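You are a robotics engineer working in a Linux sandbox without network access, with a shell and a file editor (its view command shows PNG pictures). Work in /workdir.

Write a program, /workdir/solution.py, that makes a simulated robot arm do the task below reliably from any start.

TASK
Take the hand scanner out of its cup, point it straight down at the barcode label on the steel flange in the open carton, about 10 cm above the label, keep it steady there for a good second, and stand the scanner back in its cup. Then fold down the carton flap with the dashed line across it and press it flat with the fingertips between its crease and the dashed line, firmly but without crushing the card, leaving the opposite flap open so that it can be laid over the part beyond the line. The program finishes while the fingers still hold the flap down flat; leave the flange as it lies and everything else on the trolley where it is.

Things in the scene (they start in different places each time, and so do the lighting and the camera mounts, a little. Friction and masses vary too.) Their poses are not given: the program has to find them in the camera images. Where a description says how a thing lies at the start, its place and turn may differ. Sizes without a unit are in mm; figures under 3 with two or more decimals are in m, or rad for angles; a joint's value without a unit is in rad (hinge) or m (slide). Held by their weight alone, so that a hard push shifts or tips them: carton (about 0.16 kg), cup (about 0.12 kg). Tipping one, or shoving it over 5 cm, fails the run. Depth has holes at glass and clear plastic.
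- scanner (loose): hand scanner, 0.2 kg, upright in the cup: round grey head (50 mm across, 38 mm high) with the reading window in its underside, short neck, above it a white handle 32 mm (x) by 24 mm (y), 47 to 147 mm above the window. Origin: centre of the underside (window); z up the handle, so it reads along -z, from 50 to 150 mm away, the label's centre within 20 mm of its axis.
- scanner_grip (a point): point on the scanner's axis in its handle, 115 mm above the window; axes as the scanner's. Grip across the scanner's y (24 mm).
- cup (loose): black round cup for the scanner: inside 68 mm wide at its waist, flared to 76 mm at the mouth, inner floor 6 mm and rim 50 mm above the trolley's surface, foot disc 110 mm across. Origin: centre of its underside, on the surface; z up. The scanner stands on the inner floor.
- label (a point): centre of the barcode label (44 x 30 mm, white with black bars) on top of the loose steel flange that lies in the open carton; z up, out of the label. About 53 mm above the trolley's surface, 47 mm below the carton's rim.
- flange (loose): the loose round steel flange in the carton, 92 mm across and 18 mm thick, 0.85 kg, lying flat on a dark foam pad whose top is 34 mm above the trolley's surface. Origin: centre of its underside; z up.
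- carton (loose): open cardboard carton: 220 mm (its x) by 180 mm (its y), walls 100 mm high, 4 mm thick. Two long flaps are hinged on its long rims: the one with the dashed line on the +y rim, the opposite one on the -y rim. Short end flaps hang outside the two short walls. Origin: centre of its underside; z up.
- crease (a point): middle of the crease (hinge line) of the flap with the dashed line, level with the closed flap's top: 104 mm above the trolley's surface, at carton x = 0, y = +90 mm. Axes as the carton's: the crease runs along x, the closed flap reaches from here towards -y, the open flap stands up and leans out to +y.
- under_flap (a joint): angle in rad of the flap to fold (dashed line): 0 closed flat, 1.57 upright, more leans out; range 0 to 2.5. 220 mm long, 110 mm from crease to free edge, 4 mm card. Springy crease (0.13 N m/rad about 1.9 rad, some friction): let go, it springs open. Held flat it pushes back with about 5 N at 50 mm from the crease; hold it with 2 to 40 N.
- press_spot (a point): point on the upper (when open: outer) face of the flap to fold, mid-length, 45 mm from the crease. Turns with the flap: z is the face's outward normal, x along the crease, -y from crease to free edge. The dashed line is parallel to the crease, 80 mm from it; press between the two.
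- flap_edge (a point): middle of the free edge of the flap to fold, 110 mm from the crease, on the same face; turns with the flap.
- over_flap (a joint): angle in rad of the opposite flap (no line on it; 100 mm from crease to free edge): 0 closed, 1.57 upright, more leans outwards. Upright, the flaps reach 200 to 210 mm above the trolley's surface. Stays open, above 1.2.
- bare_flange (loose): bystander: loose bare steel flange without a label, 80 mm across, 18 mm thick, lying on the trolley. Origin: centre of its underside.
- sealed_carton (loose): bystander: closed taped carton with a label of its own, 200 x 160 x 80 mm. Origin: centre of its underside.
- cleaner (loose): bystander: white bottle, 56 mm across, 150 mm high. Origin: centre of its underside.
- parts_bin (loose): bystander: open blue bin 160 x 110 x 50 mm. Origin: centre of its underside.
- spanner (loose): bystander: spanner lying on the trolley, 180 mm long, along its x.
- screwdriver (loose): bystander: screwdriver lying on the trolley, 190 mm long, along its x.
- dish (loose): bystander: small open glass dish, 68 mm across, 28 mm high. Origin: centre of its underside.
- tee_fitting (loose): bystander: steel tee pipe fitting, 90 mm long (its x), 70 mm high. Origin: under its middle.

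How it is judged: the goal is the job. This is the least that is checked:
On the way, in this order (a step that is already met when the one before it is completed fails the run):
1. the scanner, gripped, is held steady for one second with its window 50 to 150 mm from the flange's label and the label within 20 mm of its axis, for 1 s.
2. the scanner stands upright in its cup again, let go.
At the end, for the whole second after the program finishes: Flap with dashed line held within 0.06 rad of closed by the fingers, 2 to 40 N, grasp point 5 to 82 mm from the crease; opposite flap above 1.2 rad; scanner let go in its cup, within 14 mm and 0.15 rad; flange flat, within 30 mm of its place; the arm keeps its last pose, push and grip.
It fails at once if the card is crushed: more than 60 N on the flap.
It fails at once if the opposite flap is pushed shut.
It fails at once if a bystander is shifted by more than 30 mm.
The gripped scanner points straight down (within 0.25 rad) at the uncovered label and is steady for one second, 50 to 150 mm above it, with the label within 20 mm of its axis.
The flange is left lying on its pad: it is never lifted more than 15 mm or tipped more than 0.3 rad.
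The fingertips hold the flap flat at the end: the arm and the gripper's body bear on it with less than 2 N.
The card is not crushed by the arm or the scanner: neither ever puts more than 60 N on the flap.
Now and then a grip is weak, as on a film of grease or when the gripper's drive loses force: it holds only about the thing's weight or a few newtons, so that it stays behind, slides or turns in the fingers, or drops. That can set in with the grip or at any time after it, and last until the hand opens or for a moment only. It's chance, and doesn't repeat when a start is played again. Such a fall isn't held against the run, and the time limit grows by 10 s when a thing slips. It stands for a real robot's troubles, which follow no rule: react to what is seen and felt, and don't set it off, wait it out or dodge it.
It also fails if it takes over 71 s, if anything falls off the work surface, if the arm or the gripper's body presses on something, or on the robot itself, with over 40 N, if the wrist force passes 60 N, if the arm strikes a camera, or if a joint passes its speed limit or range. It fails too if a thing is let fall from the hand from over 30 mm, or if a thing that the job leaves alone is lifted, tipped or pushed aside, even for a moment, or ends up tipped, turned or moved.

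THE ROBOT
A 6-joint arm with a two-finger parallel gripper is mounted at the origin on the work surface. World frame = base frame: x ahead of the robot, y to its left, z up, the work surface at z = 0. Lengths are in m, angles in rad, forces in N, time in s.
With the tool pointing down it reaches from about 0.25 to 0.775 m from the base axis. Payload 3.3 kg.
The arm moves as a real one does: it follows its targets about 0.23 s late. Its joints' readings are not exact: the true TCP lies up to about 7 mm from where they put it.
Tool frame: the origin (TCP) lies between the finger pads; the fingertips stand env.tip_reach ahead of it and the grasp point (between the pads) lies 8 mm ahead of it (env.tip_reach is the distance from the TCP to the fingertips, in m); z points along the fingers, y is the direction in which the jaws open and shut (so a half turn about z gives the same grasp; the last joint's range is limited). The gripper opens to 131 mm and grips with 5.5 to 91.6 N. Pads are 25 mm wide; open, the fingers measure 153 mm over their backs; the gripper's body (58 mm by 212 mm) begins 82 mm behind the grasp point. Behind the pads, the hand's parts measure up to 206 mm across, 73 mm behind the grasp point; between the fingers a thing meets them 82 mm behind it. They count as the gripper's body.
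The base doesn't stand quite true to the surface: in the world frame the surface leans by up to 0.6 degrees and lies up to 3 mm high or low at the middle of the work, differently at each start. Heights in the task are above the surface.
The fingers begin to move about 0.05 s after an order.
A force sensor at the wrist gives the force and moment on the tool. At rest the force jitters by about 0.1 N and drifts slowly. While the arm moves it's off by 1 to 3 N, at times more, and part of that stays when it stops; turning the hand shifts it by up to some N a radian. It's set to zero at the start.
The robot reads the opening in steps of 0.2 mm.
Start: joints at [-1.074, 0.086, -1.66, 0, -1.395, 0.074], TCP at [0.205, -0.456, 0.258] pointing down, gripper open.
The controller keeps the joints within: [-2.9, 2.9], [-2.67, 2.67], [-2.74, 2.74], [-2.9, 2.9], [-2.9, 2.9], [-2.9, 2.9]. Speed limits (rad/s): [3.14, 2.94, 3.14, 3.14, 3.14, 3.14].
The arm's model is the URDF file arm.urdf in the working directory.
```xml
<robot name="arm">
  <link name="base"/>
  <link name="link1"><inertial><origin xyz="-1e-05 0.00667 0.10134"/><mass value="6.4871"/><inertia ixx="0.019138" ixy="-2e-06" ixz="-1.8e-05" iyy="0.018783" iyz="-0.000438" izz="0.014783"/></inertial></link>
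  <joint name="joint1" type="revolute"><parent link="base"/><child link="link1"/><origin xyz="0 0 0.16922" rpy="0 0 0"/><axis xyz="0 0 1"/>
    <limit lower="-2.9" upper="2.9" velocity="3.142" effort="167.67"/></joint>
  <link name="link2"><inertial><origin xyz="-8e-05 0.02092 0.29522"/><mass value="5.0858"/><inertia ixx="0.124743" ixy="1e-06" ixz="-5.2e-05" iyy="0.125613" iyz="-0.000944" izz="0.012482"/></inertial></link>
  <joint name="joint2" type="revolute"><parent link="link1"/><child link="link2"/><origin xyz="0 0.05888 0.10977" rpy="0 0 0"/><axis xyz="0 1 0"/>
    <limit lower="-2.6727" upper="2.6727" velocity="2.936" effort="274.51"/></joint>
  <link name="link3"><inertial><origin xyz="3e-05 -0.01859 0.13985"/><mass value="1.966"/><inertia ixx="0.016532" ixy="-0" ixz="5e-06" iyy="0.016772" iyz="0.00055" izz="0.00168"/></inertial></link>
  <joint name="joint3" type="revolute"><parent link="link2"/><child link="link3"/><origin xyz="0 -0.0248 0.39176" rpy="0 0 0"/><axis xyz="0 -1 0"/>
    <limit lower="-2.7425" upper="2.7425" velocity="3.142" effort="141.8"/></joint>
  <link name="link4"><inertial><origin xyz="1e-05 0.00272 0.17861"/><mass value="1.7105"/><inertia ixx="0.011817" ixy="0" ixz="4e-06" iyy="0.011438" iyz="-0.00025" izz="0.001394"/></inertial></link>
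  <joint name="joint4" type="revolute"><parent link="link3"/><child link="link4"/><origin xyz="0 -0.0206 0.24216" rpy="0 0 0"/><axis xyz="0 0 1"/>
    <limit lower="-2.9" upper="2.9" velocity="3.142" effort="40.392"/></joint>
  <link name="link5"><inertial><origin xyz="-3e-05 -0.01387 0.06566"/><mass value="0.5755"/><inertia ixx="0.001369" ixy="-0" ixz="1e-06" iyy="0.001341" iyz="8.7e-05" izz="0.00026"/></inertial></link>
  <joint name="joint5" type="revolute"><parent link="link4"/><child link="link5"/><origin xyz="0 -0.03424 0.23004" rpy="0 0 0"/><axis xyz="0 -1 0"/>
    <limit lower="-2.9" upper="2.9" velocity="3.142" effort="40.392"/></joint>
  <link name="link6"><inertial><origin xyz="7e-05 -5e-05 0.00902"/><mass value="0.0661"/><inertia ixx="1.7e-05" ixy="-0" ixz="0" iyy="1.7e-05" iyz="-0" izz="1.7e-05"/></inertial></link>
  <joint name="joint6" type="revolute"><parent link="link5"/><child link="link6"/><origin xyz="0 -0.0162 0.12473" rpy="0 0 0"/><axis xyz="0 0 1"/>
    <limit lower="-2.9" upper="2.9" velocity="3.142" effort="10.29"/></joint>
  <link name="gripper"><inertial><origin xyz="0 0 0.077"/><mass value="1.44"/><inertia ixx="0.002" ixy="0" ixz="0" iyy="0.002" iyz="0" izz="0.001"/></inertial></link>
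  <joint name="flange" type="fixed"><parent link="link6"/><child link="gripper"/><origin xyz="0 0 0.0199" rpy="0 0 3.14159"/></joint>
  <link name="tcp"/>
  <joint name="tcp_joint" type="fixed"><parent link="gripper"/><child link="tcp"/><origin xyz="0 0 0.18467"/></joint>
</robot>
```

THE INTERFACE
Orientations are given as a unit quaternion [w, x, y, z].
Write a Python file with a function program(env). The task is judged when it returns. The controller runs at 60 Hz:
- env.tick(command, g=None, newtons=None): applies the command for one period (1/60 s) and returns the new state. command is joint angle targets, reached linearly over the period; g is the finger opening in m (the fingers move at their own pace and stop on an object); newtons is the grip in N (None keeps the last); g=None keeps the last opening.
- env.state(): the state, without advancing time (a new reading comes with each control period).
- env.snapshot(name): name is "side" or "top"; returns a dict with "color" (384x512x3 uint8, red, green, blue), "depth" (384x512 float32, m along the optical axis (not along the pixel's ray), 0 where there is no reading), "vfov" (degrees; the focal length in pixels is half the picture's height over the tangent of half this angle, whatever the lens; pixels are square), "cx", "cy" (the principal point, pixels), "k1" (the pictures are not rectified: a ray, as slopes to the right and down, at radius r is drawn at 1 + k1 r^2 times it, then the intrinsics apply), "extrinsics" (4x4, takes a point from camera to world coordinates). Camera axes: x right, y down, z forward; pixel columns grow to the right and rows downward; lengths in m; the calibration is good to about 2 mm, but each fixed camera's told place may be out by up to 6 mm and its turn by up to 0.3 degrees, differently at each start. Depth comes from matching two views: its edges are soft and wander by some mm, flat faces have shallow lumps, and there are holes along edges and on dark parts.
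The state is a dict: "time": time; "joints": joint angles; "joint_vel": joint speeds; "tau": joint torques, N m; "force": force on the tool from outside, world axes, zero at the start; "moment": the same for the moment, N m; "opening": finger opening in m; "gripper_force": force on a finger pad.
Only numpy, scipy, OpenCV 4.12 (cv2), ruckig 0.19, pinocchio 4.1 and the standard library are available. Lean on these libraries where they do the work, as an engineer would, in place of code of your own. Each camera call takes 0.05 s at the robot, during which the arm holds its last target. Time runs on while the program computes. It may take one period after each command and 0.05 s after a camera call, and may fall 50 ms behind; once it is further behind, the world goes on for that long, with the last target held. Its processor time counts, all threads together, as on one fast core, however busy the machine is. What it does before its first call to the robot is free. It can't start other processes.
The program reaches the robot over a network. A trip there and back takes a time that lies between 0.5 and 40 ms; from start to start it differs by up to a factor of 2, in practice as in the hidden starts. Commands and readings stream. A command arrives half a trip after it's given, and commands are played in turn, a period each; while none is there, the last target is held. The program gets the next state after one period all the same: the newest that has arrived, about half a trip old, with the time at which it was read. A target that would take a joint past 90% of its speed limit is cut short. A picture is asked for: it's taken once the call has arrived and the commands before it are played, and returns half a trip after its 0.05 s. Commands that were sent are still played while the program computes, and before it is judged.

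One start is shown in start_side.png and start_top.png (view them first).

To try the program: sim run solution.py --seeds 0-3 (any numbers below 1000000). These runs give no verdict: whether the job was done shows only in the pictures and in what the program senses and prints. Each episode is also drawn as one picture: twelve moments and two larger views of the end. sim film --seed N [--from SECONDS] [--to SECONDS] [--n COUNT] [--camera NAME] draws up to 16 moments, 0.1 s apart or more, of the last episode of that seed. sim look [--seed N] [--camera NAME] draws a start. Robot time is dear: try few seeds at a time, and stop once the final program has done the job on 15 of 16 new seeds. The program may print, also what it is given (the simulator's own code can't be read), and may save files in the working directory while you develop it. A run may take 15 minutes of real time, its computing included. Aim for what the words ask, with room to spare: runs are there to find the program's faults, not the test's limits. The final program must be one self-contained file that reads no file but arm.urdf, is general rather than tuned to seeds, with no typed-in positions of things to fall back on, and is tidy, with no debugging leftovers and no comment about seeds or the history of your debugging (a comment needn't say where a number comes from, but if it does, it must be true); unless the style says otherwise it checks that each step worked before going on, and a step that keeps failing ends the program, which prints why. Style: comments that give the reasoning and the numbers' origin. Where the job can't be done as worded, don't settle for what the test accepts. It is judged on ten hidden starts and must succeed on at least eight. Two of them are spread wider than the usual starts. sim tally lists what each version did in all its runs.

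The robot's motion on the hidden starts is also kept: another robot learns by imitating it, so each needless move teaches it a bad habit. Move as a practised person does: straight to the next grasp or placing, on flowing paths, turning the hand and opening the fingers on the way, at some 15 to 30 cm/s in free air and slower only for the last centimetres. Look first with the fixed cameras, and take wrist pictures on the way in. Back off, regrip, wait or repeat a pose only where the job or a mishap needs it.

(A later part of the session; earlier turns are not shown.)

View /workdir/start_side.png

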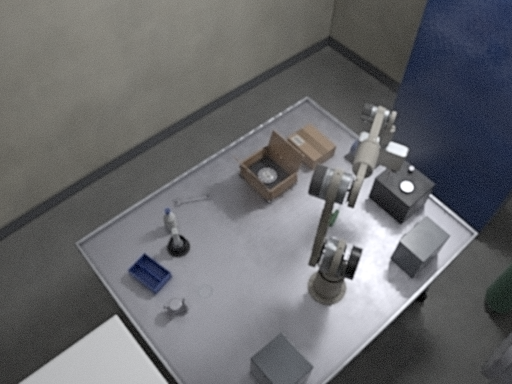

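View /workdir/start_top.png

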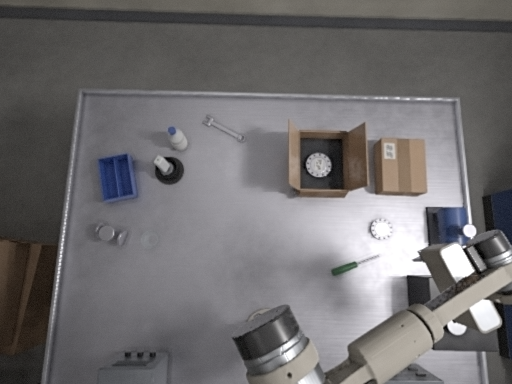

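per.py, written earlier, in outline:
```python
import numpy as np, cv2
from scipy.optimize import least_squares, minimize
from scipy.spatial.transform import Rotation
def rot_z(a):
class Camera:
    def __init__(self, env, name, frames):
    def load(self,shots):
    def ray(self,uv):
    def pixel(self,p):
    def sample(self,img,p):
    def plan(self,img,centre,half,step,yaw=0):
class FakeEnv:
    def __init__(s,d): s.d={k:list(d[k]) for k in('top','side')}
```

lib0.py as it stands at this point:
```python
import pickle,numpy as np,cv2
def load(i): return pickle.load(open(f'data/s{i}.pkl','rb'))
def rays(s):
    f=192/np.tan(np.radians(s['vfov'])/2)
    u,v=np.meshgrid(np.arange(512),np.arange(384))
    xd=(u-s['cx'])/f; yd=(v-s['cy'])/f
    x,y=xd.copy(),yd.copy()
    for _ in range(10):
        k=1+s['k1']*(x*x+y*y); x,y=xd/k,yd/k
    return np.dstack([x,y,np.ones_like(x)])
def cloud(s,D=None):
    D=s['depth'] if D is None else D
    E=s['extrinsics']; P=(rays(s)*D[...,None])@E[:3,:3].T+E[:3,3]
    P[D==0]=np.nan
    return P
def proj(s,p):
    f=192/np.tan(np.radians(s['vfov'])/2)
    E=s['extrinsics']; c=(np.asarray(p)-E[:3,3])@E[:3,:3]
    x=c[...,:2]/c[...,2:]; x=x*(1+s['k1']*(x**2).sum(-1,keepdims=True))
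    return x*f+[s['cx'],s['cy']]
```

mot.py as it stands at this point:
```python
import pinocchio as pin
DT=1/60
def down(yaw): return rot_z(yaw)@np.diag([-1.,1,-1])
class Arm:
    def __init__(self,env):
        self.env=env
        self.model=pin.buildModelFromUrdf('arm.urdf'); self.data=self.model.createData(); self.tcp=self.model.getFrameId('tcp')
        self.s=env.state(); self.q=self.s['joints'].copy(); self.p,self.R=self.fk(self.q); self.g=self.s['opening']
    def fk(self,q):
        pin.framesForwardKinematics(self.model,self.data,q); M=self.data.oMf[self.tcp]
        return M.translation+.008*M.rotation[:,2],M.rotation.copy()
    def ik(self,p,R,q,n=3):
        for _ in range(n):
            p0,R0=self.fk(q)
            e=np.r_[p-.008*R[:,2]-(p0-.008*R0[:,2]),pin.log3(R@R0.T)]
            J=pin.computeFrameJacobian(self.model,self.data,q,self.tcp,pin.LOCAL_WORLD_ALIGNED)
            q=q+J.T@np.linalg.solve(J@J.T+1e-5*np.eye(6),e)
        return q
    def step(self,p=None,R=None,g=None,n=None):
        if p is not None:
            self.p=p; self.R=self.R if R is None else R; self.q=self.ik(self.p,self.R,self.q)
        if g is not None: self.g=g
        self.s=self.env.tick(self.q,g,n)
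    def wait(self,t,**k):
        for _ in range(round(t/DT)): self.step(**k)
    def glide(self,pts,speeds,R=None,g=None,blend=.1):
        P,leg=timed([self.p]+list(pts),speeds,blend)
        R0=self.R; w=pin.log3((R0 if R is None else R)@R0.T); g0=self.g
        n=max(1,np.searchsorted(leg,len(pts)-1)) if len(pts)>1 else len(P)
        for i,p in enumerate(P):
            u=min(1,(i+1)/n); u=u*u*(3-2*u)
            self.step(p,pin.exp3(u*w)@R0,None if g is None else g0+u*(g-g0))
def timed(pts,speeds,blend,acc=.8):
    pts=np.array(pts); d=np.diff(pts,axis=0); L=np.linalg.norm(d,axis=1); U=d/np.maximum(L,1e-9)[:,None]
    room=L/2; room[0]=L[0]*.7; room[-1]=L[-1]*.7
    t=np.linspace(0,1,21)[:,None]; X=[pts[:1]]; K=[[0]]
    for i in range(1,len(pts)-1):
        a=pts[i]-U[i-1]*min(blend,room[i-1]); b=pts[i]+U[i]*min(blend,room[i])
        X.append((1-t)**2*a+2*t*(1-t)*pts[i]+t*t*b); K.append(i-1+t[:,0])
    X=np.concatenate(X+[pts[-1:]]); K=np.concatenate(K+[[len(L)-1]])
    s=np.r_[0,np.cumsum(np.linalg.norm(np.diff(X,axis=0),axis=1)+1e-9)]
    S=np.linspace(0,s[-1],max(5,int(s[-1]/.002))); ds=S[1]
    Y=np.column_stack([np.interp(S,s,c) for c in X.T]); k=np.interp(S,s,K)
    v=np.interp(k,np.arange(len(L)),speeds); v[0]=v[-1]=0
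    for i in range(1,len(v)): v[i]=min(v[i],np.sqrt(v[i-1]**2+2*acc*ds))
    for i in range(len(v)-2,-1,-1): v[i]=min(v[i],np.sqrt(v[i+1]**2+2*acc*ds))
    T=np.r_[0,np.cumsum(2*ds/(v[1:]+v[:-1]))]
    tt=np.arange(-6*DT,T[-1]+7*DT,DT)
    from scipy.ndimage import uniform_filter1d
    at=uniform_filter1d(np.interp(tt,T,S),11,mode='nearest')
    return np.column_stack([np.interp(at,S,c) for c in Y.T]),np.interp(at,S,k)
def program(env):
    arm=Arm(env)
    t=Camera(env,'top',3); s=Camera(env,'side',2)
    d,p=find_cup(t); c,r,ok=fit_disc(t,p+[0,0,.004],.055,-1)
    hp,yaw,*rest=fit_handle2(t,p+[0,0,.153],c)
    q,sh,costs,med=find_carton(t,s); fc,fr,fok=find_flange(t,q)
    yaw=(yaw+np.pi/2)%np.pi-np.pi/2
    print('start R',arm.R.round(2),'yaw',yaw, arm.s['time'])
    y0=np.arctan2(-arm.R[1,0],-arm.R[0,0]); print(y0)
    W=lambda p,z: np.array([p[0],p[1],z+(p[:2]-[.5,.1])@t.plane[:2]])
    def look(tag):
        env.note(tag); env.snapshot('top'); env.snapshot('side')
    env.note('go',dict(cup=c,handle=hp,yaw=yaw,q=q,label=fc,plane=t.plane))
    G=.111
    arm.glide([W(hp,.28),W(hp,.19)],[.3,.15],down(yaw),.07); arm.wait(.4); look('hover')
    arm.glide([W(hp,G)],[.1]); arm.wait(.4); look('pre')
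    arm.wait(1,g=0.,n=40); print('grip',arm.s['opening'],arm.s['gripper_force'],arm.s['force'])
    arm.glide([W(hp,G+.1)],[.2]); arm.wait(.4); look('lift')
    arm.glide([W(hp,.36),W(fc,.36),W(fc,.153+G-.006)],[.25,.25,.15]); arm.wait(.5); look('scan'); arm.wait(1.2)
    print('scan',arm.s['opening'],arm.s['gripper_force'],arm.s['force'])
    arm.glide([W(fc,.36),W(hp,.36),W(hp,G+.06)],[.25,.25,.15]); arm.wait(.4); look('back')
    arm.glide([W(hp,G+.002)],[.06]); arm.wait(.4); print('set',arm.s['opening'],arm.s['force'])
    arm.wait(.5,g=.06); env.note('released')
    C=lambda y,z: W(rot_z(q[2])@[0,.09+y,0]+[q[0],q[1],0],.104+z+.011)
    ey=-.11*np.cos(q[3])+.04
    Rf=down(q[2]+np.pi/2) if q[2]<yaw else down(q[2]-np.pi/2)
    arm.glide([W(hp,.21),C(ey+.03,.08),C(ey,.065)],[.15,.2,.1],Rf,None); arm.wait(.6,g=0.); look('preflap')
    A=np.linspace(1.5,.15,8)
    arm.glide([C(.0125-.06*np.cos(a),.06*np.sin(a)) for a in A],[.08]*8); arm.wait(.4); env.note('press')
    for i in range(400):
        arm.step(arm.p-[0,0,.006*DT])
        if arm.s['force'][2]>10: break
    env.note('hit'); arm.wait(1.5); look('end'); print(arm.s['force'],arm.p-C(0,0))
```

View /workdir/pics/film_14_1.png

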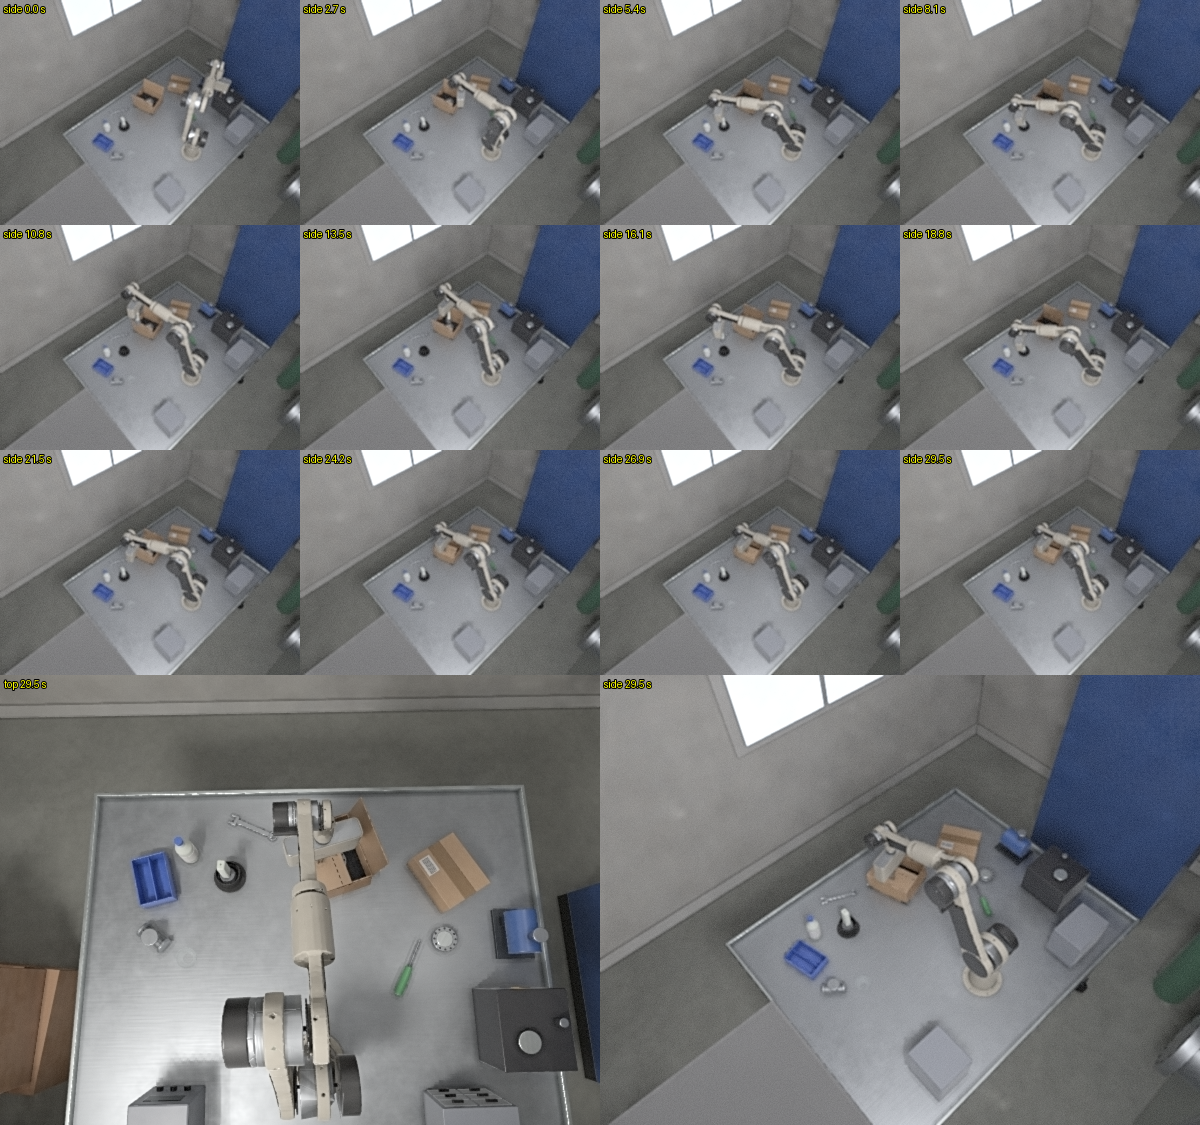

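```bash
cd /workdir; cat > vl.py <<'E'
import sys,pickle; from per import *; from lib0 import proj
import pinocchio as pin
m=pin.buildModelFromUrdf('arm.urdf'); dd=m.createData()
def fk(q):
    pin.framesForwardKinematics(m,dd,q); M=dd.oMf[m.getFrameId('tcp')]; return M.translation+.008*M.rotation[:,2],M.rotation.copy()
if __name__=='__main__':
    d=pickle.load(open(f'logs/{sys.argv[1]}.pkl','rb')); rows={'top':[],'side':[]}
    for t,n,x,st in d['S']:
        if t==0: continue
        p,R=fk(st['joints']); u,v=proj(x,p).astype(int); H=60 if n=='top' else 40
        im=np.pad(x['color'],((H,H),(H,H),(0,0)))[v:v+2*H,u:u+2*H,::-1]; k=360/(2*H)
        im=cv2.resize(im,(360,360),interpolation=cv2.INTER_CUBIC)
        for a,col in((0,(0,0,255)),(.04,(0,255,0)),(-.04,(0,255,0))):
            c=(proj(x,p+a*R[:,1])-[u-H,v-H]+.5)*k; cv2.circle(im,tuple(c.astype(int)),2,col,-1)
        cv2.putText(im,'%.1f'%t,(5,20),0,.6,(0,255,255),2); rows[n].append(im)
        if n=='top': print(round(t,1),st['joints'].round(2),R[:,1].round(2))
    a=rows['top'][:8];b=rows['side'][:8]
    a+=[a[0]*0]*(8-len(a)); b+=[b[0]*0]*(8-len(b))
    cv2.imwrite('pics/l.png',np.vstack([np.hstack(a[:4]),np.hstack(b[:4]),np.hstack(a[4:]),np.hstack(b[4:])]))
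E
python3 vl.py 009113
```

View /workdir/pics/l.png

```text
4.7 [ 0.51  0.5  -1.26  0.   -1.38  2.9 ] [-0.68  0.73 -0.  ]
6.3 [ 0.51  0.56 -1.35  0.   -1.23  2.9 ] [-0.68  0.73  0.  ]
8.8 [ 0.51  0.5  -1.25  0.   -1.4   2.9 ] [-0.68  0.73  0.  ]
12.2 [-0.03  0.4  -1.27  0.   -1.47  2.9 ] [-0.21  0.98 -0.  ]
17.1 [ 0.51  0.51 -1.28 -0.   -1.35  2.9 ] [-0.68  0.73 -0.  ]
22.0 [ 0.24  0.36 -1.48  0.   -1.3   2.9 ] [-0.47  0.88  0.  ]
27.9 [ 0.03  0.47 -1.48 -0.   -1.19  2.9 ] [-0.27  0.96 -0.  ]
```

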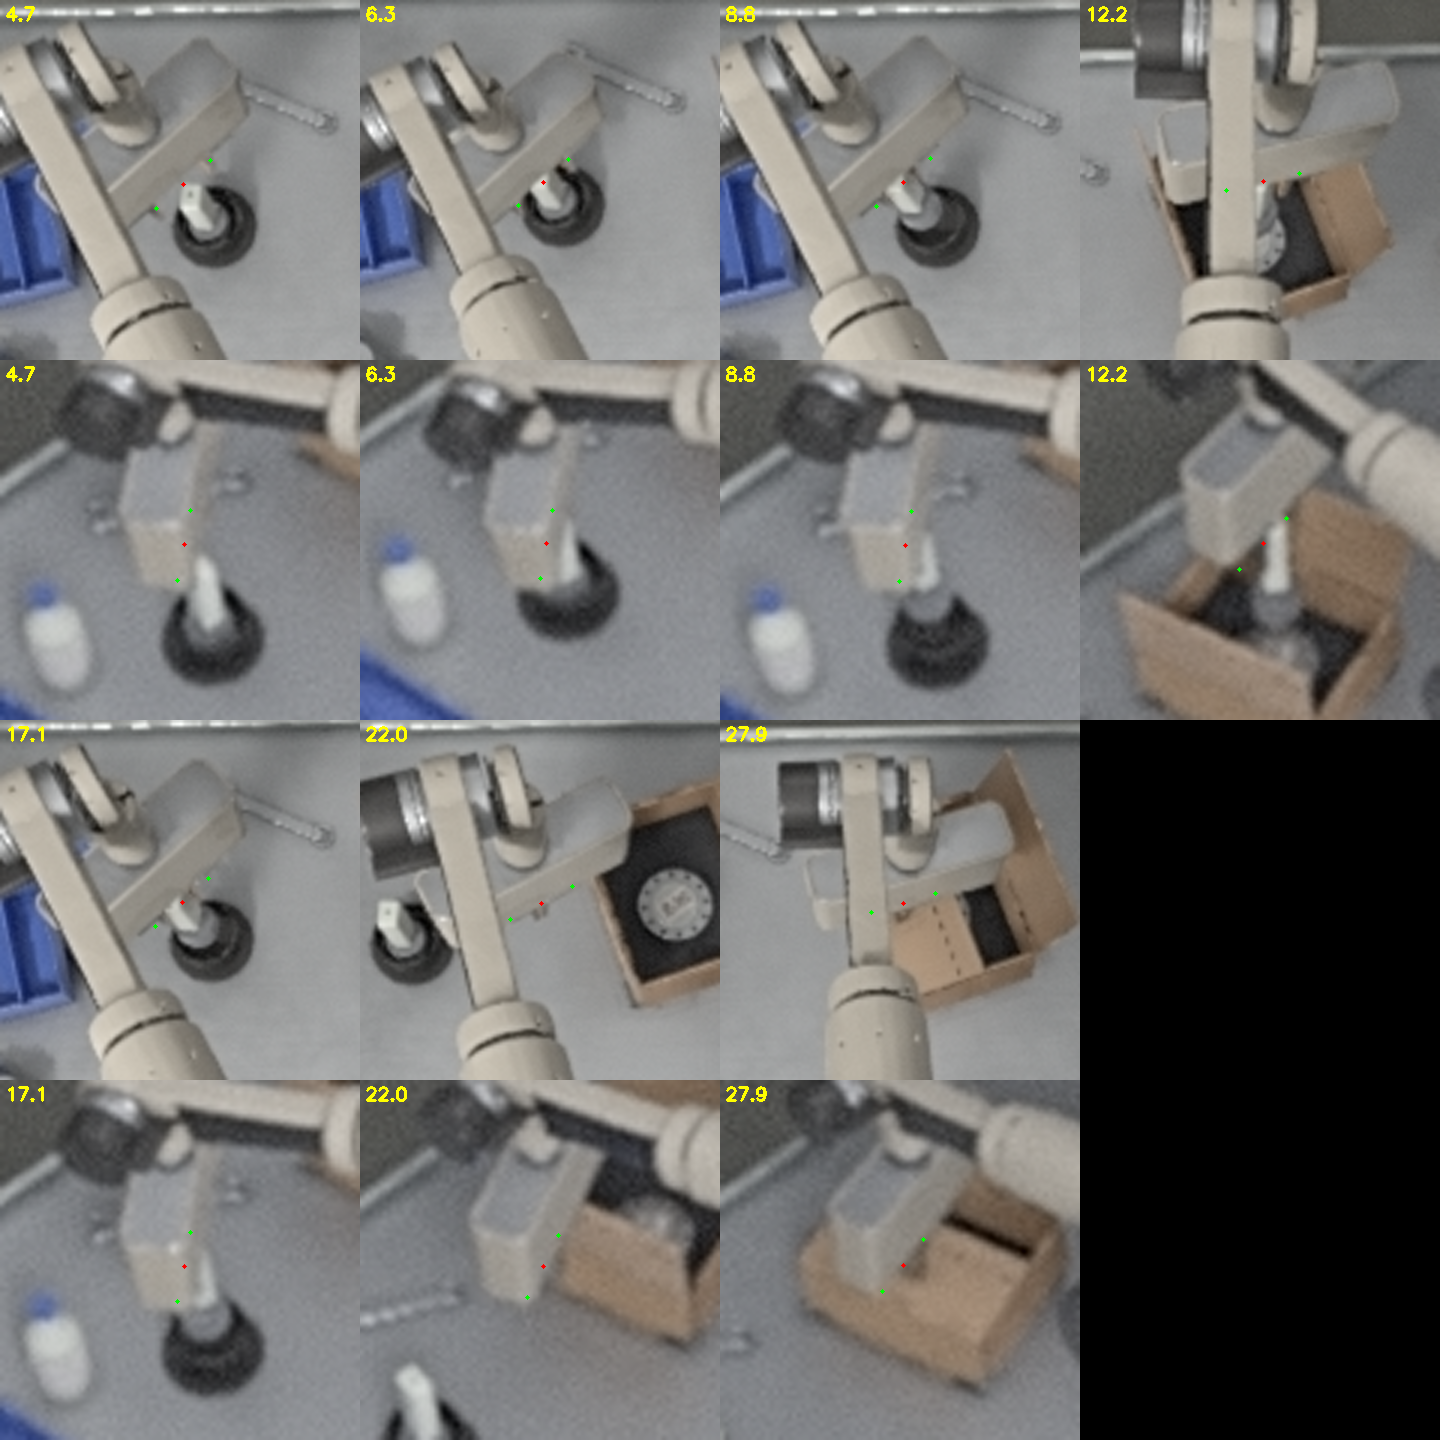

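```bash
cd /workdir; cat > ts.py <<'E'
import sys; from vl import *
d=pickle.load(open(f'logs/{sys.argv[1]}.pkl','rb')); a,b,k=float(sys.argv[2]),float(sys.argv[3]),int(sys.argv[4])
np.set_printoptions(precision=1,suppress=True,linewidth=200,floatmode='fixed')
for q,g,s in [x for x in d['L'] if a<=x[2]['time']<=b][::k]:
    print('%.2f'%s['time'],fk(q)[0]*1e3,(fk(s['joints'])[0]-fk(q)[0])*1e3,'F',s['force'],'M',s['moment']*100,'op %.1f gf %.1f'%(s['opening']*1e3,s['gripper_force']))
E
python3 ts.py 68fc1c 6.4 8 3; echo; python3 ts.py 009113 6.4 8.8 5; echo; python3 ts.py 009113 8.8 13 10;echo; python3 ts.py 009113 22 25.8 10;  python3 ts.py 009113 25.8 27.5 3
```

```text
6.40 [471.7 383.1 112.9] [ 0.4 -0.6 22.7] F [ 0.7 -0.6 -0.4] M [-1.5 -2.6 -1.2] op 70.1 gf 0.0
6.55 [471.7 383.1 112.9] [ 0.4 -0.4 17.1] F [ 0.3 -1.0 -0.4] M [-2.3 -3.2 -0.3] op 70.1 gf 0.0
6.60 [471.7 383.1 112.9] [ 0.3 -0.4 15.9] F [ 0.6 -0.8 -0.2] M [-1.6 -2.1 -1.2] op 67.3 gf 0.0
6.65 [471.7 383.1 112.9] [ 0.3 -0.4 15.0] F [ 0.9 -0.7 -0.1] M [-2.9 -2.3  0.6] op 59.0 gf 0.0
6.70 [471.7 383.1 112.9] [ 0.4 -0.2 14.2] F [-0.3  0.5  0.6] M [13.8 17.5 -0.7] op 48.4 gf 0.2
6.75 [471.7 383.1 112.9] [ 0.4 -0.1 13.4] F [0.3 0.0 0.7] M [10.1  7.5 -0.7] op 37.1 gf 0.3
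6.80 [471.7 383.1 112.9] [ 0.6 -0.1 12.7] F [ 1.8 -2.3 13.2] M [-45.8 -13.2  -1.1] op 31.9 gf 39.7
6.85 [471.7 383.1 112.9] [ 0.9  0.3 12.6] F [-1.2  0.4 16.9] M [-19.9  68.7  -1.2] op 31.9 gf 39.8
6.90 [471.7 383.1 112.9] [ 1.0  0.5 12.5] F [-2.5  0.1 17.9] M [-23.0  95.3  -2.7] op 31.9 gf 39.8
6.95 [471.7 383.1 112.9] [ 1.2  0.9 12.4] F [-4.0  0.7 23.5] M [-14.4 141.3  -5.1] op 31.9 gf 39.9
7.00 [471.7 383.1 112.9] [ 1.3  1.3 12.3] F [-6.3  1.0 27.5] M [  1.8 186.4 -10.7] op 31.9 gf 39.9
7.05 [471.7 383.1 112.9] [ 1.4  1.5 12.3] F [-6.7 -0.0 32.4] M [-19.1 201.0 -11.1] op 31.9 gf 39.9
7.10 [471.7 383.1 112.9] [ 1.4  1.6 12.2] F [-7.3 -0.9 36.1] M [-42.9 206.3 -13.1] op 31.9 gf 39.9
7.15 [471.7 383.1 112.9] [ 1.4  1.7 12.2] F [-8.8 -1.8 40.3] M [-55.7 245.5  -9.4] op 31.9 gf 40.0
7.20 [471.7 383.1 112.9] [ 1.5  1.8 12.2] F [-9.4 -2.2 42.9] M [-61.1 257.9  -7.5] op 31.9 gf 40.0
7.25 [471.7 383.1 112.9] [ 1.5  1.9 12.2] F [-10.3  -3.1  46.4] M [-82.0 283.8  -6.1] op 31.9 gf 40.0
7.30 [471.7 383.1 112.9] [ 1.6  2.0 12.1] F [-10.3  -3.6  47.1] M [-83.8 285.5  -8.1] op 31.9 gf 40.0
7.35 [471.7 383.1 112.9] [ 1.7  2.0 12.1] F [-10.2  -3.7  50.2] M [-82.5 287.3  -7.0] op 31.9 gf 40.0
7.40 [471.7 383.1 112.9] [ 1.8  2.2 12.1] F [-11.7  -3.9  52.2] M [-83.8 327.7  -1.9] op 31.9 gf 40.0
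7.45 [471.7 383.1 112.9] [ 1.9  2.2 12.1] F [-10.7  -4.4  53.6] M [-92.7 294.4  -6.6] op 31.9 gf 40.0
7.50 [471.7 383.1 112.9] [ 2.0  2.3 12.1] F [-12.3  -5.1  57.6] M [-100.1  347.5    1.4] op 31.9 gf 40.1
7.55 [471.7 383.1 112.9] [ 1.9  2.3 12.1] F [-12.2  -5.2  58.3] M [-109.5  338.7   -0.6] op 31.9 gf 40.0
7.60 [471.7 383.1 113.2] [ 2.1  2.5 11.8] F [-12.4  -5.5  56.8] M [-102.2  337.5    0.4] op 31.9 gf 40.0

6.44 [587.6 286.7 111.1] [0.1 0.1 4.8] F [-0.7  0.3 -0.1] M [-0.3  1.4 -1.3] op 70.1 gf 0.0
6.53 [587.6 286.7 111.1] [0.1 0.1 3.8] F [-0.6 -0.1  0.0] M [-0.5  1.5 -1.1] op 65.0 gf 0.0
6.61 [587.6 286.7 111.1] [0.2 0.1 3.1] F [ 0.8 -1.8  0.9] M [-29.4 -23.9   0.6] op 48.4 gf 0.5
6.69 [587.6 286.7 111.1] [0.1 0.2 2.6] F [-1.9 -0.4  4.9] M [14.1 32.3 -1.2] op 38.2 gf 39.4
6.78 [587.6 286.7 111.1] [0.3 0.3 2.5] F [-1.8  0.4  6.8] M [20.6 44.9  0.6] op 38.2 gf 39.4
6.86 [587.6 286.7 111.1] [0.4 0.4 2.5] F [-2.1  0.5  6.9] M [18.7 57.8  0.5] op 38.2 gf 39.4
6.94 [587.6 286.7 111.1] [0.5 0.4 2.5] F [-2.2  0.1  9.8] M [13.0 64.0 -0.1] op 38.2 gf 39.4
7.03 [587.6 286.7 111.1] [0.5 0.5 2.5] F [-2.5  0.0 10.5] M [11.9 72.5  0.6] op 38.0 gf 39.4
7.11 [587.6 286.7 111.1] [0.6 0.5 2.5] F [-2.6  0.0 11.4] M [11.0 77.3  1.6] op 38.0 gf 39.4
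7.19 [587.6 286.7 111.1] [0.6 0.5 2.5] F [-2.8 -0.2 12.0] M [10.1 81.7  1.4] op 38.0 gf 39.4
7.28 [587.6 286.7 111.1] [0.6 0.5 2.5] F [-2.7 -0.4 12.3] M [10.0 84.3  0.1] op 38.0 gf 39.4
7.36 [587.6 286.7 111.1] [0.6 0.5 2.4] F [-2.9 -0.4 12.8] M [ 9.0 86.3  0.8] op 38.0 gf 39.4
7.44 [587.6 286.7 111.1] [0.7 0.5 2.4] F [-3.0 -0.4 13.1] M [ 8.3 88.6  0.9] op 38.0 gf 39.4
7.53 [587.6 286.7 111.5] [0.7 0.5 2.0] F [-3.0 -0.3 13.1] M [ 7.2 89.4  1.4] op 38.0 gf 39.4
7.61 [587.6 286.7 114.1] [ 0.7  0.5 -0.6] F [-3.0 -0.3 13.2] M [ 7.0 89.7  0.1] op 38.0 gf 39.3
7.69 [587.6 286.7 121.2] [ 0.7  0.5 -7.7] F [-3.0 -0.4 13.1] M [ 7.2 89.2 -0.2] op 38.0 gf 39.3
7.78 [587.6 286.7 133.6] [  0.7   0.5 -20.2] F [-2.9 -0.3 13.2] M [ 8.3 89.3  0.1] op 38.0 gf 39.3
7.86 [587.6 286.7 149.4] [  0.7   0.5 -35.9] F [-2.9 -0.4 13.2] M [ 8.6 90.1  0.9] op 38.0 gf 39.3
7.94 [587.6 286.7 166.0] [  0.1   0.2 -52.5] F [-0.2 -0.0  7.0] M [15.4  3.8  0.2] op 38.2 gf 39.4
8.03 [587.6 286.7 182.4] [ -1.8  -0.8 -67.2] F [-1.3  0.8 -3.7] M [-0.7  5.4 -0.5] op 38.2 gf 39.4
8.11 [587.6 286.7 196.5] [ -2.5  -1.2 -73.7] F [-1.3  0.1 -3.3] M [-2.6  5.7 -0.9] op 38.2 gf 39.4
8.19 [587.6 286.7 205.8] [ -1.0  -0.4 -70.4] F [-0.8  1.0 -3.3] M [ 3.0 -0.6 -1.0] op 38.2 gf 39.4
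8.28 [587.6 286.7 210.0] [  0.4   0.4 -60.5] F [-1.3  0.3 -1.6] M [ 1.6 -1.4  0.5] op 38.2 gf 39.4
8.36 [587.6 286.7 211.0] [  1.0   0.7 -48.3] F [-1.4  0.1 -2.0] M [ 1.9  0.6 -1.1] op 38.2 gf 39.4
8.44 [587.6 286.7 211.1] [  1.2   0.8 -37.1] F [-1.0  0.1 -2.1] M [1.5 1.4 0.2] op 38.2 gf 39.4
8.53 [587.6 286.7 211.1] [  1.1   0.8 -28.0] F [-1.1  0.1 -2.1] M [ 1.6  0.3 -1.0] op 38.2 gf 39.4
8.61 [587.6 286.7 211.1] [  0.9   0.7 -20.9] F [-0.9  0.7 -2.4] M [ 1.7  1.9 -1.9] op 38.2 gf 39.4
8.69 [587.6 286.7 211.1] [  0.7   0.5 -15.5] F [-0.9 -0.1 -2.4] M [ 1.5  1.4 -1.2] op 38.2 gf 39.4
8.78 [587.6 286.7 211.1] [  0.4   0.4 -11.5] F [-0.7  0.1 -2.1] M [ 1.9  2.1 -0.8] op 38.2 gf 39.4

8.81 [587.6 286.7 211.1] [  0.4   0.4 -10.2] F [-0.6 -0.0 -2.1] M [ 1.0  1.4 -1.3] op 38.2 gf 39.4
9.08 [587.6 286.7 213.3] [ 0.1  0.2 -6.6] F [-0.7 -0.1 -2.4] M [ 1.4  1.2 -0.2] op 38.2 gf 39.4
9.25 [587.6 286.7 231.0] [ -0.1   0.1 -22.3] F [-0.5  0.2 -2.3] M [ 0.7  0.1 -0.3] op 38.2 gf 39.4
9.42 [587.6 286.5 267.8] [ -0.3   0.2 -53.9] F [-1.1  0.3 -3.2] M [0.8 1.5 0.3] op 38.2 gf 39.4
9.58 [588.4 278.7 308.5] [ -0.8   8.2 -80.0] F [-1.0  0.9 -2.0] M [ 0.6  0.9 -1.2] op 38.2 gf 39.4
9.75 [590.8 254.2 341.4] [ -2.7  33.0 -87.5] F [-0.9  0.5 -2.0] M [ 5.5  1.2 -0.9] op 38.2 gf 39.4
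9.92 [594.5 216.2 357.1] [ -5.3  65.1 -71.9] F [-1.2  1.2 -2.4] M [10.3  2.3  0.3] op 38.2 gf 39.4
10.08 [598.5 174.9 359.4] [ -6.7  88.0 -44.0] F [ 0.4  0.8 -1.9] M [ 9.7  2.3 -1.8] op 38.2 gf 39.4
10.25 [602.6 133.4 359.2] [ -7.2  97.4 -22.0] F [-0.3  0.6 -0.6] M [4.6 0.7 0.5] op 38.2 gf 39.4
10.42 [606.7  91.9 359.0] [-5.9 99.5 -6.9] F [-1.3  0.3 -1.8] M [ 4.9 -0.7 -1.4] op 38.2 gf 39.4
10.58 [610.7  50.5 358.8] [-5.4 97.1  0.3] F [-0.6  1.2 -2.3] M [ 2.8  1.5 -1.3] op 38.2 gf 39.4
10.75 [614.6  10.8 355.7] [-5.1 90.3  5.7] F [-1.1  0.8 -3.1] M [ 1.1  1.4 -0.5] op 38.2 gf 39.4
10.92 [617.9 -23.0 343.8] [-4.7 77.2 17.5] F [-0.2  0.8 -0.7] M [-2.2 -1.1  0.6] op 38.2 gf 39.4
11.08 [620.0 -45.0 321.3] [-4.6 55.4 35.5] F [-2.5 -0.7 -0.2] M [-5.1  0.1 -1.6] op 38.2 gf 39.4
11.25 [620.8 -52.5 294.8] [-2.2 28.9 48.9] F [-0.5 -0.2 -0.2] M [-9.9  3.1 -0.3] op 38.2 gf 39.4
11.42 [620.8 -52.9 270.2] [-0.5  9.8 45.5] F [-0.2 -0.0 -3.6] M [-7.5 -0.8  0.4] op 38.2 gf 39.4
11.58 [620.8 -52.9 257.2] [-0.4  2.8 31.9] F [-1.8  0.3 -2.3] M [-2.3  1.3 -1.5] op 38.2 gf 39.4
11.75 [620.8 -52.9 256.2] [-0.3  1.0 12.6] F [-1.0 -0.0 -2.7] M [ 1.2  1.3 -1.1] op 38.2 gf 39.4
11.92 [620.8 -52.9 256.2] [-0.1  0.5  3.6] F [-1.0  0.5 -2.4] M [0.7 1.4 0.6] op 38.2 gf 39.4
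12.08 [620.8 -52.9 256.2] [0.2 0.2 1.4] F [-0.8  0.2 -2.4] M [1.3 1.0 0.7] op 38.2 gf 39.4
12.36 [620.8 -52.9 256.2] [0.1 0.1 0.3] F [-1.0  0.3 -2.1] M [ 2.1  0.6 -1.2] op 38.2 gf 39.4
12.53 [620.8 -52.9 256.2] [0.1 0.0 0.1] F [-1.1  0.3 -1.9] M [ 0.6  0.6 -1.3] op 38.2 gf 39.4
12.69 [620.8 -52.9 256.2] [0.0 0.0 0.1] F [-1.2  0.4 -1.8] M [1.8 1.6 0.0] op 38.2 gf 39.4
12.86 [620.8 -52.9 256.2] [0.0 0.0 0.0] F [-1.2  0.4 -1.9] M [ 1.5  1.6 -0.6] op 38.2 gf 39.4

22.01 [584.6  83.2 179.1] [ 1.3 28.2  3.7] F [-0.9  0.3 -0.5] M [-0.8  0.2 -0.6] op 0.5 gf 0.0
22.28 [585.0  81.7 179.0] [ 0.6 20.8  2.7] F [-0.7  0.2  0.4] M [0.9 0.8 0.2] op 0.5 gf 0.0
22.45 [588.3  71.9 177.8] [-2.7 27.0  3.4] F [-0.8  0.2  0.1] M [ 0.4  0.6 -0.5] op 0.5 gf 0.0
22.62 [592.4  59.3 176.3] [-6.6 34.6  4.3] F [-0.8  0.3  0.4] M [ 0.6 -0.4 -0.4] op 0.5 gf 0.0
22.78 [596.4  46.7 174.8] [-9.5 40.9  5.5] F [-0.9  0.6  0.4] M [ 1.3  0.6 -1.2] op 0.5 gf 0.0
22.95 [600.5  34.1 173.1] [-12.0  45.4   7.1] F [-0.6  0.7  0.8] M [ 1.9  0.8 -0.9] op 0.5 gf 0.0
23.12 [604.5  21.8 170.0] [-14.7  48.4   8.3] F [-1.5  0.5 -0.7] M [-0.1  1.2 -0.3] op 0.5 gf 0.0
23.28 [608.2  10.4 164.2] [-15.3  49.7  11.5] F [-1.3  0.7  0.5] M [ 1.6  0.6 -1.4] op 0.5 gf 0.0
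23.45 [611.4   0.5 155.9] [-14.4  49.3  18.3] F [-1.6  1.5  1.5] M [15.2  6.0 -2.4] op 0.5 gf 0.5
23.62 [614.0  -7.4 145.5] [-13.3  46.4  25.5] F [-1.1  0.9  1.4] M [14.9  5.3 -1.9] op 0.5 gf 0.5
23.78 [615.8 -12.9 133.5] [-11.7  41.5  32.8] F [-1.4  1.8  3.1] M [39.9 14.2 -3.0] op 0.5 gf 1.2
23.95 [616.7 -15.5 123.7] [-9.4 34.5 36.4] F [-1.4  2.9  4.1] M [38.0 12.1 -2.5] op 0.5 gf 1.6
24.12 [616.8 -15.9 122.4] [-6.5 26.3 30.4] F [-1.9  1.4  5.4] M [19.2 19.2 -2.2] op 0.5 gf 2.0
24.28 [616.8 -15.9 122.4] [-3.8 19.2 23.8] F [-2.3 -0.9  6.8] M [-24.4  38.5  -1.7] op 0.5 gf 2.3
24.45 [616.8 -15.9 122.4] [-1.9 14.1 18.5] F [-3.6  1.4  4.5] M [24.1 59.5 -0.7] op 0.5 gf 2.3
24.62 [616.8 -15.9 121.6] [-0.6 10.7 14.4] F [-0.7  3.0  3.7] M [53.6 -7.5  1.6] op 0.5 gf 2.4
24.78 [616.8 -15.9 120.6] [-0.4  8.0 11.6] F [1.0 3.2 4.2] M [ 54.1 -39.4   3.6] op 0.5 gf 2.4
24.95 [616.8 -15.9 119.6] [-0.6  5.8  9.5] F [0.9 3.2 4.4] M [ 56.2 -40.0   3.7] op 0.5 gf 2.5
25.12 [616.8 -15.9 118.6] [-0.7  4.2  8.0] F [0.8 3.2 5.0] M [ 61.7 -32.1   5.0] op 0.5 gf 2.5
25.28 [616.8 -15.9 117.6] [-0.7  3.1  6.9] F [0.1 3.6 5.0] M [ 66.8 -22.1   3.9] op 0.5 gf 2.6
25.45 [616.8 -15.9 116.6] [-0.6  2.2  6.2] F [-0.6  3.5  4.9] M [ 70.0 -10.8   3.8] op 0.5 gf 2.6
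25.62 [616.8 -15.9 115.6] [-0.5  1.6  5.7] F [-0.9  3.7  5.0] M [69.7 -0.8  3.7] op 0.5 gf 2.6
25.78 [616.8 -15.9 114.6] [-0.4  1.2  5.4] F [-1.3  3.5  5.1] M [65.7  5.8  4.1] op 0.5 gf 2.7
25.80 [616.8 -15.9 114.5] [-0.4  1.1  5.3] F [-1.4  4.0  5.1] M [76.4  7.6  3.3] op 0.5 gf 2.7
25.85 [616.8 -15.9 114.2] [-0.4  1.0  5.3] F [-1.0  3.8  5.3] M [69.5  6.8  2.8] op 0.5 gf 2.7
25.90 [616.8 -15.9 113.9] [-0.4  0.9  5.2] F [-1.2  4.4  5.1] M [81.0  7.2  2.5] op 0.5 gf 2.7
25.95 [616.8 -15.9 113.6] [-0.4  0.9  5.1] F [-1.2  4.0  5.5] M [72.6  7.7  2.3] op 0.5 gf 2.7
26.00 [616.8 -15.9 113.3] [-0.3  0.8  5.1] F [-1.4  3.9  5.5] M [74.5  9.4  1.8] op 0.5 gf 2.7
26.05 [616.8 -15.9 113.0] [-0.3  0.7  5.0] F [-1.0  3.9  5.5] M [78.0  8.6  1.6] op 0.5 gf 2.7
26.10 [616.8 -15.9 112.7] [-0.3  0.7  5.0] F [-1.1  4.0  5.4] M [78.5  9.4  1.5] op 0.5 gf 2.7
26.15 [616.8 -15.9 112.4] [-0.3  0.6  5.0] F [-1.4  3.7  5.3] M [77.4  8.4  1.6] op 0.5 gf 2.8
26.20 [616.8 -15.9 112.1] [-0.3  0.6  4.9] F [-1.4  4.3  5.4] M [82.6  9.7  1.9] op 0.5 gf 2.8
26.25 [616.8 -15.9 111.8] [-0.3  0.6  4.9] F [-1.2  4.1  5.4] M [82.2 11.1  2.3] op 0.5 gf 2.8
26.30 [616.8 -15.9 111.5] [-0.3  0.5  4.9] F [-1.4  4.0  5.7] M [81.2 11.2  1.0] op 0.5 gf 2.9
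26.35 [616.8 -15.9 111.2] [-0.2  0.5  4.9] F [-1.4  3.9  6.3] M [81.9 15.3 -0.1] op 0.5 gf 3.2
26.40 [616.8 -15.9 110.9] [-0.2  0.4  4.9] F [-1.7  4.0  7.0] M [82.3 23.1 -3.0] op 0.5 gf 3.6
26.45 [616.8 -15.9 110.6] [-0.2  0.4  5.1] F [-2.7  4.7 11.3] M [99.6 45.1 -2.2] op 0.5 gf 5.6
26.50 [616.8 -15.9 110.6] [-0.2  0.4  5.0] F [-2.7  4.8 12.2] M [101.7  46.6  -1.5] op 0.5 gf 6.1
26.55 [616.8 -15.9 110.6] [-0.2  0.4  5.0] F [-4.2  4.7 12.7] M [101.4  79.3  -3.3] op 0.5 gf 6.3
26.60 [616.8 -15.9 110.6] [-0.2  0.4  5.0] F [-4.4  5.0 14.6] M [104.9  85.1  -3.2] op 0.5 gf 7.3
26.65 [616.8 -15.9 110.6] [-0.2  0.4  4.9] F [-5.4  5.1 18.6] M [109.3 108.3  -1.4] op 0.5 gf 9.2
26.70 [616.8 -15.9 110.6] [-0.2  0.4  4.9] F [-6.2  5.2 19.4] M [110.7 125.9  -1.0] op 0.5 gf 9.6
26.75 [616.8 -15.9 110.6] [-0.1  0.4  4.9] F [-6.1  3.9 20.5] M [ 86.5 124.2  -1.6] op 0.5 gf 10.2
26.80 [616.8 -15.9 110.6] [-0.0  0.3  4.9] F [-7.0  4.0 22.4] M [ 89.0 140.9  -1.6] op 0.5 gf 11.1
26.85 [616.8 -15.9 110.6] [0.1 0.3 4.9] F [-7.0  4.2 23.4] M [ 90.1 141.8  -1.2] op 0.5 gf 11.6
26.90 [616.8 -15.9 110.6] [0.2 0.2 4.9] F [-7.1  4.4 24.5] M [ 90.7 148.1  -2.0] op 0.5 gf 12.1
26.95 [616.8 -15.9 110.6] [0.2 0.2 4.9] F [-7.3  4.3 25.3] M [ 90.2 154.0  -3.3] op 0.5 gf 12.6
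27.00 [616.8 -15.9 110.6] [0.3 0.2 4.8] F [-7.5  4.2 26.3] M [ 89.2 160.5  -2.8] op 0.5 gf 13.0
27.05 [616.8 -15.9 110.6] [0.3 0.2 4.8] F [-7.9  4.3 27.1] M [ 90.3 165.1  -2.2] op 0.5 gf 13.4
27.10 [616.8 -15.9 110.6] [0.4 0.1 4.8] F [-8.1  4.1 27.7] M [ 88.5 168.9  -1.9] op 0.5 gf 13.8
27.15 [616.8 -15.9 110.6] [0.4 0.1 4.8] F [-8.2  4.0 28.4] M [ 88.1 173.3  -2.8] op 0.5 gf 14.1
27.20 [616.8 -15.9 110.6] [0.5 0.1 4.8] F [-8.4  4.1 29.0] M [ 86.9 177.4  -2.2] op 0.5 gf 14.4
27.25 [616.8 -15.9 110.6] [0.5 0.1 4.8] F [-8.6  4.1 29.6] M [ 86.7 180.8  -2.5] op 0.5 gf 14.7
27.30 [616.8 -15.9 110.6] [0.5 0.1 4.8] F [-8.7  4.1 30.1] M [ 86.4 183.7  -3.2] op 0.5 gf 15.0
27.35 [616.8 -15.9 110.6] [0.6 0.1 4.8] F [-8.8  4.0 30.7] M [ 86.8 187.1  -3.6] op 0.5 gf 15.2
27.40 [616.8 -15.9 110.6] [0.6 0.1 4.8] F [-8.8  4.1 30.9] M [ 86.6 189.9  -3.8] op 0.5 gf 15.4
27.45 [616.8 -15.9 110.6] [0.6 0.1 4.8] F [-8.9  4.1 31.2] M [ 84.7 191.9  -3.2] op 0.5 gf 15.6
27.50 [616.8 -15.9 110.6] [0.6 0.0 4.8] F [-9.2  4.0 31.7] M [ 86.4 193.9  -3.1] op 0.5 gf 15.8
```

```bash
cd /workdir; sed -i 's|yaw=(yaw+np.pi/2)%np.pi-np.pi/2|yaw=(yaw+np.pi/2)%np.pi+np.pi/2|; s|Rf=down(q\[2\]+np.pi/2) if q\[2\]<yaw else down(q\[2\]-np.pi/2)|Rf=down(q[2]+np.pi/2) if q[2]+np.pi>yaw else down(q[2]-np.pi/2)|' mot.py
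(cat per.py; sed '/^from per/d;/^if __name__/,$d' per2.py; sed '/^from per/d;/^if __name__/,$d' per3.py; cat mot.py wrap.py) > dev.py; sim run dev.py --seeds 0-5 | grep -v -e '\[-0' -e 'start R'
```

```text
seed 0: ran (30.28 s, 0.45 s of it while the program computed)
  peaks (forces smoothed over 0.04 s; joint_speed as a share of its limit): {'wrist_N': 16.74, 'joint_speed': 0.28}
  printed:
    [0.0] 1.9935930163597024
    logs/68fc1c.pkl
seed 1: ran (29.12 s, 0.37 s of it while the program computed)
  peaks (forces smoothed over 0.04 s; joint_speed as a share of its limit): {'wrist_N': 15.34, 'joint_speed': 0.25}
  printed:
    [0.0] 1.9935698093042946
    [7.4] grip 0.023842000000000002 39.91657018661499 [ 0.26221861  0.84673356 -1.23215805]
    [13.5] scan 0.023842000000000002 39.91760730743408 [ 0.33162413  0.82872653 -1.98421315]
    [18.8] set 0.023842000000000002 [ 0.40935001  0.8800898  -2.15865877]
    [27.7] [-2.60537206 -3.83122562 14.68517824] [ 0.01445207 -0.04454028 -0.0013715 ]
    logs/009113.pkl
seed 2: ran (31.67 s, 0.31 s of it while the program computed)
  peaks (forces smoothed over 0.04 s; joint_speed as a share of its limit): {'wrist_N': 18.62, 'joint_speed': 0.29}
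  printed:
    [0.0] 1.9935802333528152
    [7.4] grip 0.023842000000000002 39.932652711868286 [0.59153096 0.0495625  0.56648457]
    logs/1589ed.pkl
seed 3: ran (29.24 s, 0.25 s of it while the program computed)
  peaks (forces smoothed over 0.04 s; joint_speed as a share of its limit): {'wrist_N': 19.21, 'joint_speed': 0.28}
  printed:
    [0.0] 1.993586619877856
    [27.8] [-5.79802291 -2.10707975 18.00537872] [ 0.00295111 -0.04673318 -0.00248828]
    logs/504742.pkl
seed 4: ran (29.76 s, 0.2 s of it while the program computed)
  peaks (forces smoothed over 0.04 s; joint_speed as a share of its limit): {'wrist_N': 15.21, 'joint_speed': 0.4}
  printed:
    [0.0] 1.9935777536844876
    [7.2] grip 0.023842000000000002 39.97549295425415 [ 0.76180642 -0.30218522 -1.50810211]
    [13.7] scan 0.023842000000000002 39.97558951377869 [ 0.69279653 -0.0358312  -1.52819461]
    [19.4] set 0.023842000000000002 [ 0.58394221 -0.14177661 -1.61752829]
    logs/d1ab02.pkl
seed 5: ran (30.06 s, 0.22 s of it while the program computed)
  peaks (forces smoothed over 0.04 s; joint_speed as a share of its limit): {'wrist_N': 15.85, 'joint_speed': 0.28}
  printed:
    [0.0] 1.9936057861023497
    logs/af05df.pkl
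seed 0 drawn, picture: /workdir/pics/film_20_0.png
seed 1 drawn, picture: /workdir/pics/film_20_1.png
seed 2 drawn, picture: /workdir/pics/film_20_2.png
seed 3 drawn, picture: /workdir/pics/film_20_3.png
seed 4 drawn, picture: /workdir/pics/film_20_4.png
seed 5 drawn, picture: /workdir/pics/film_20_5.png
6 run
```

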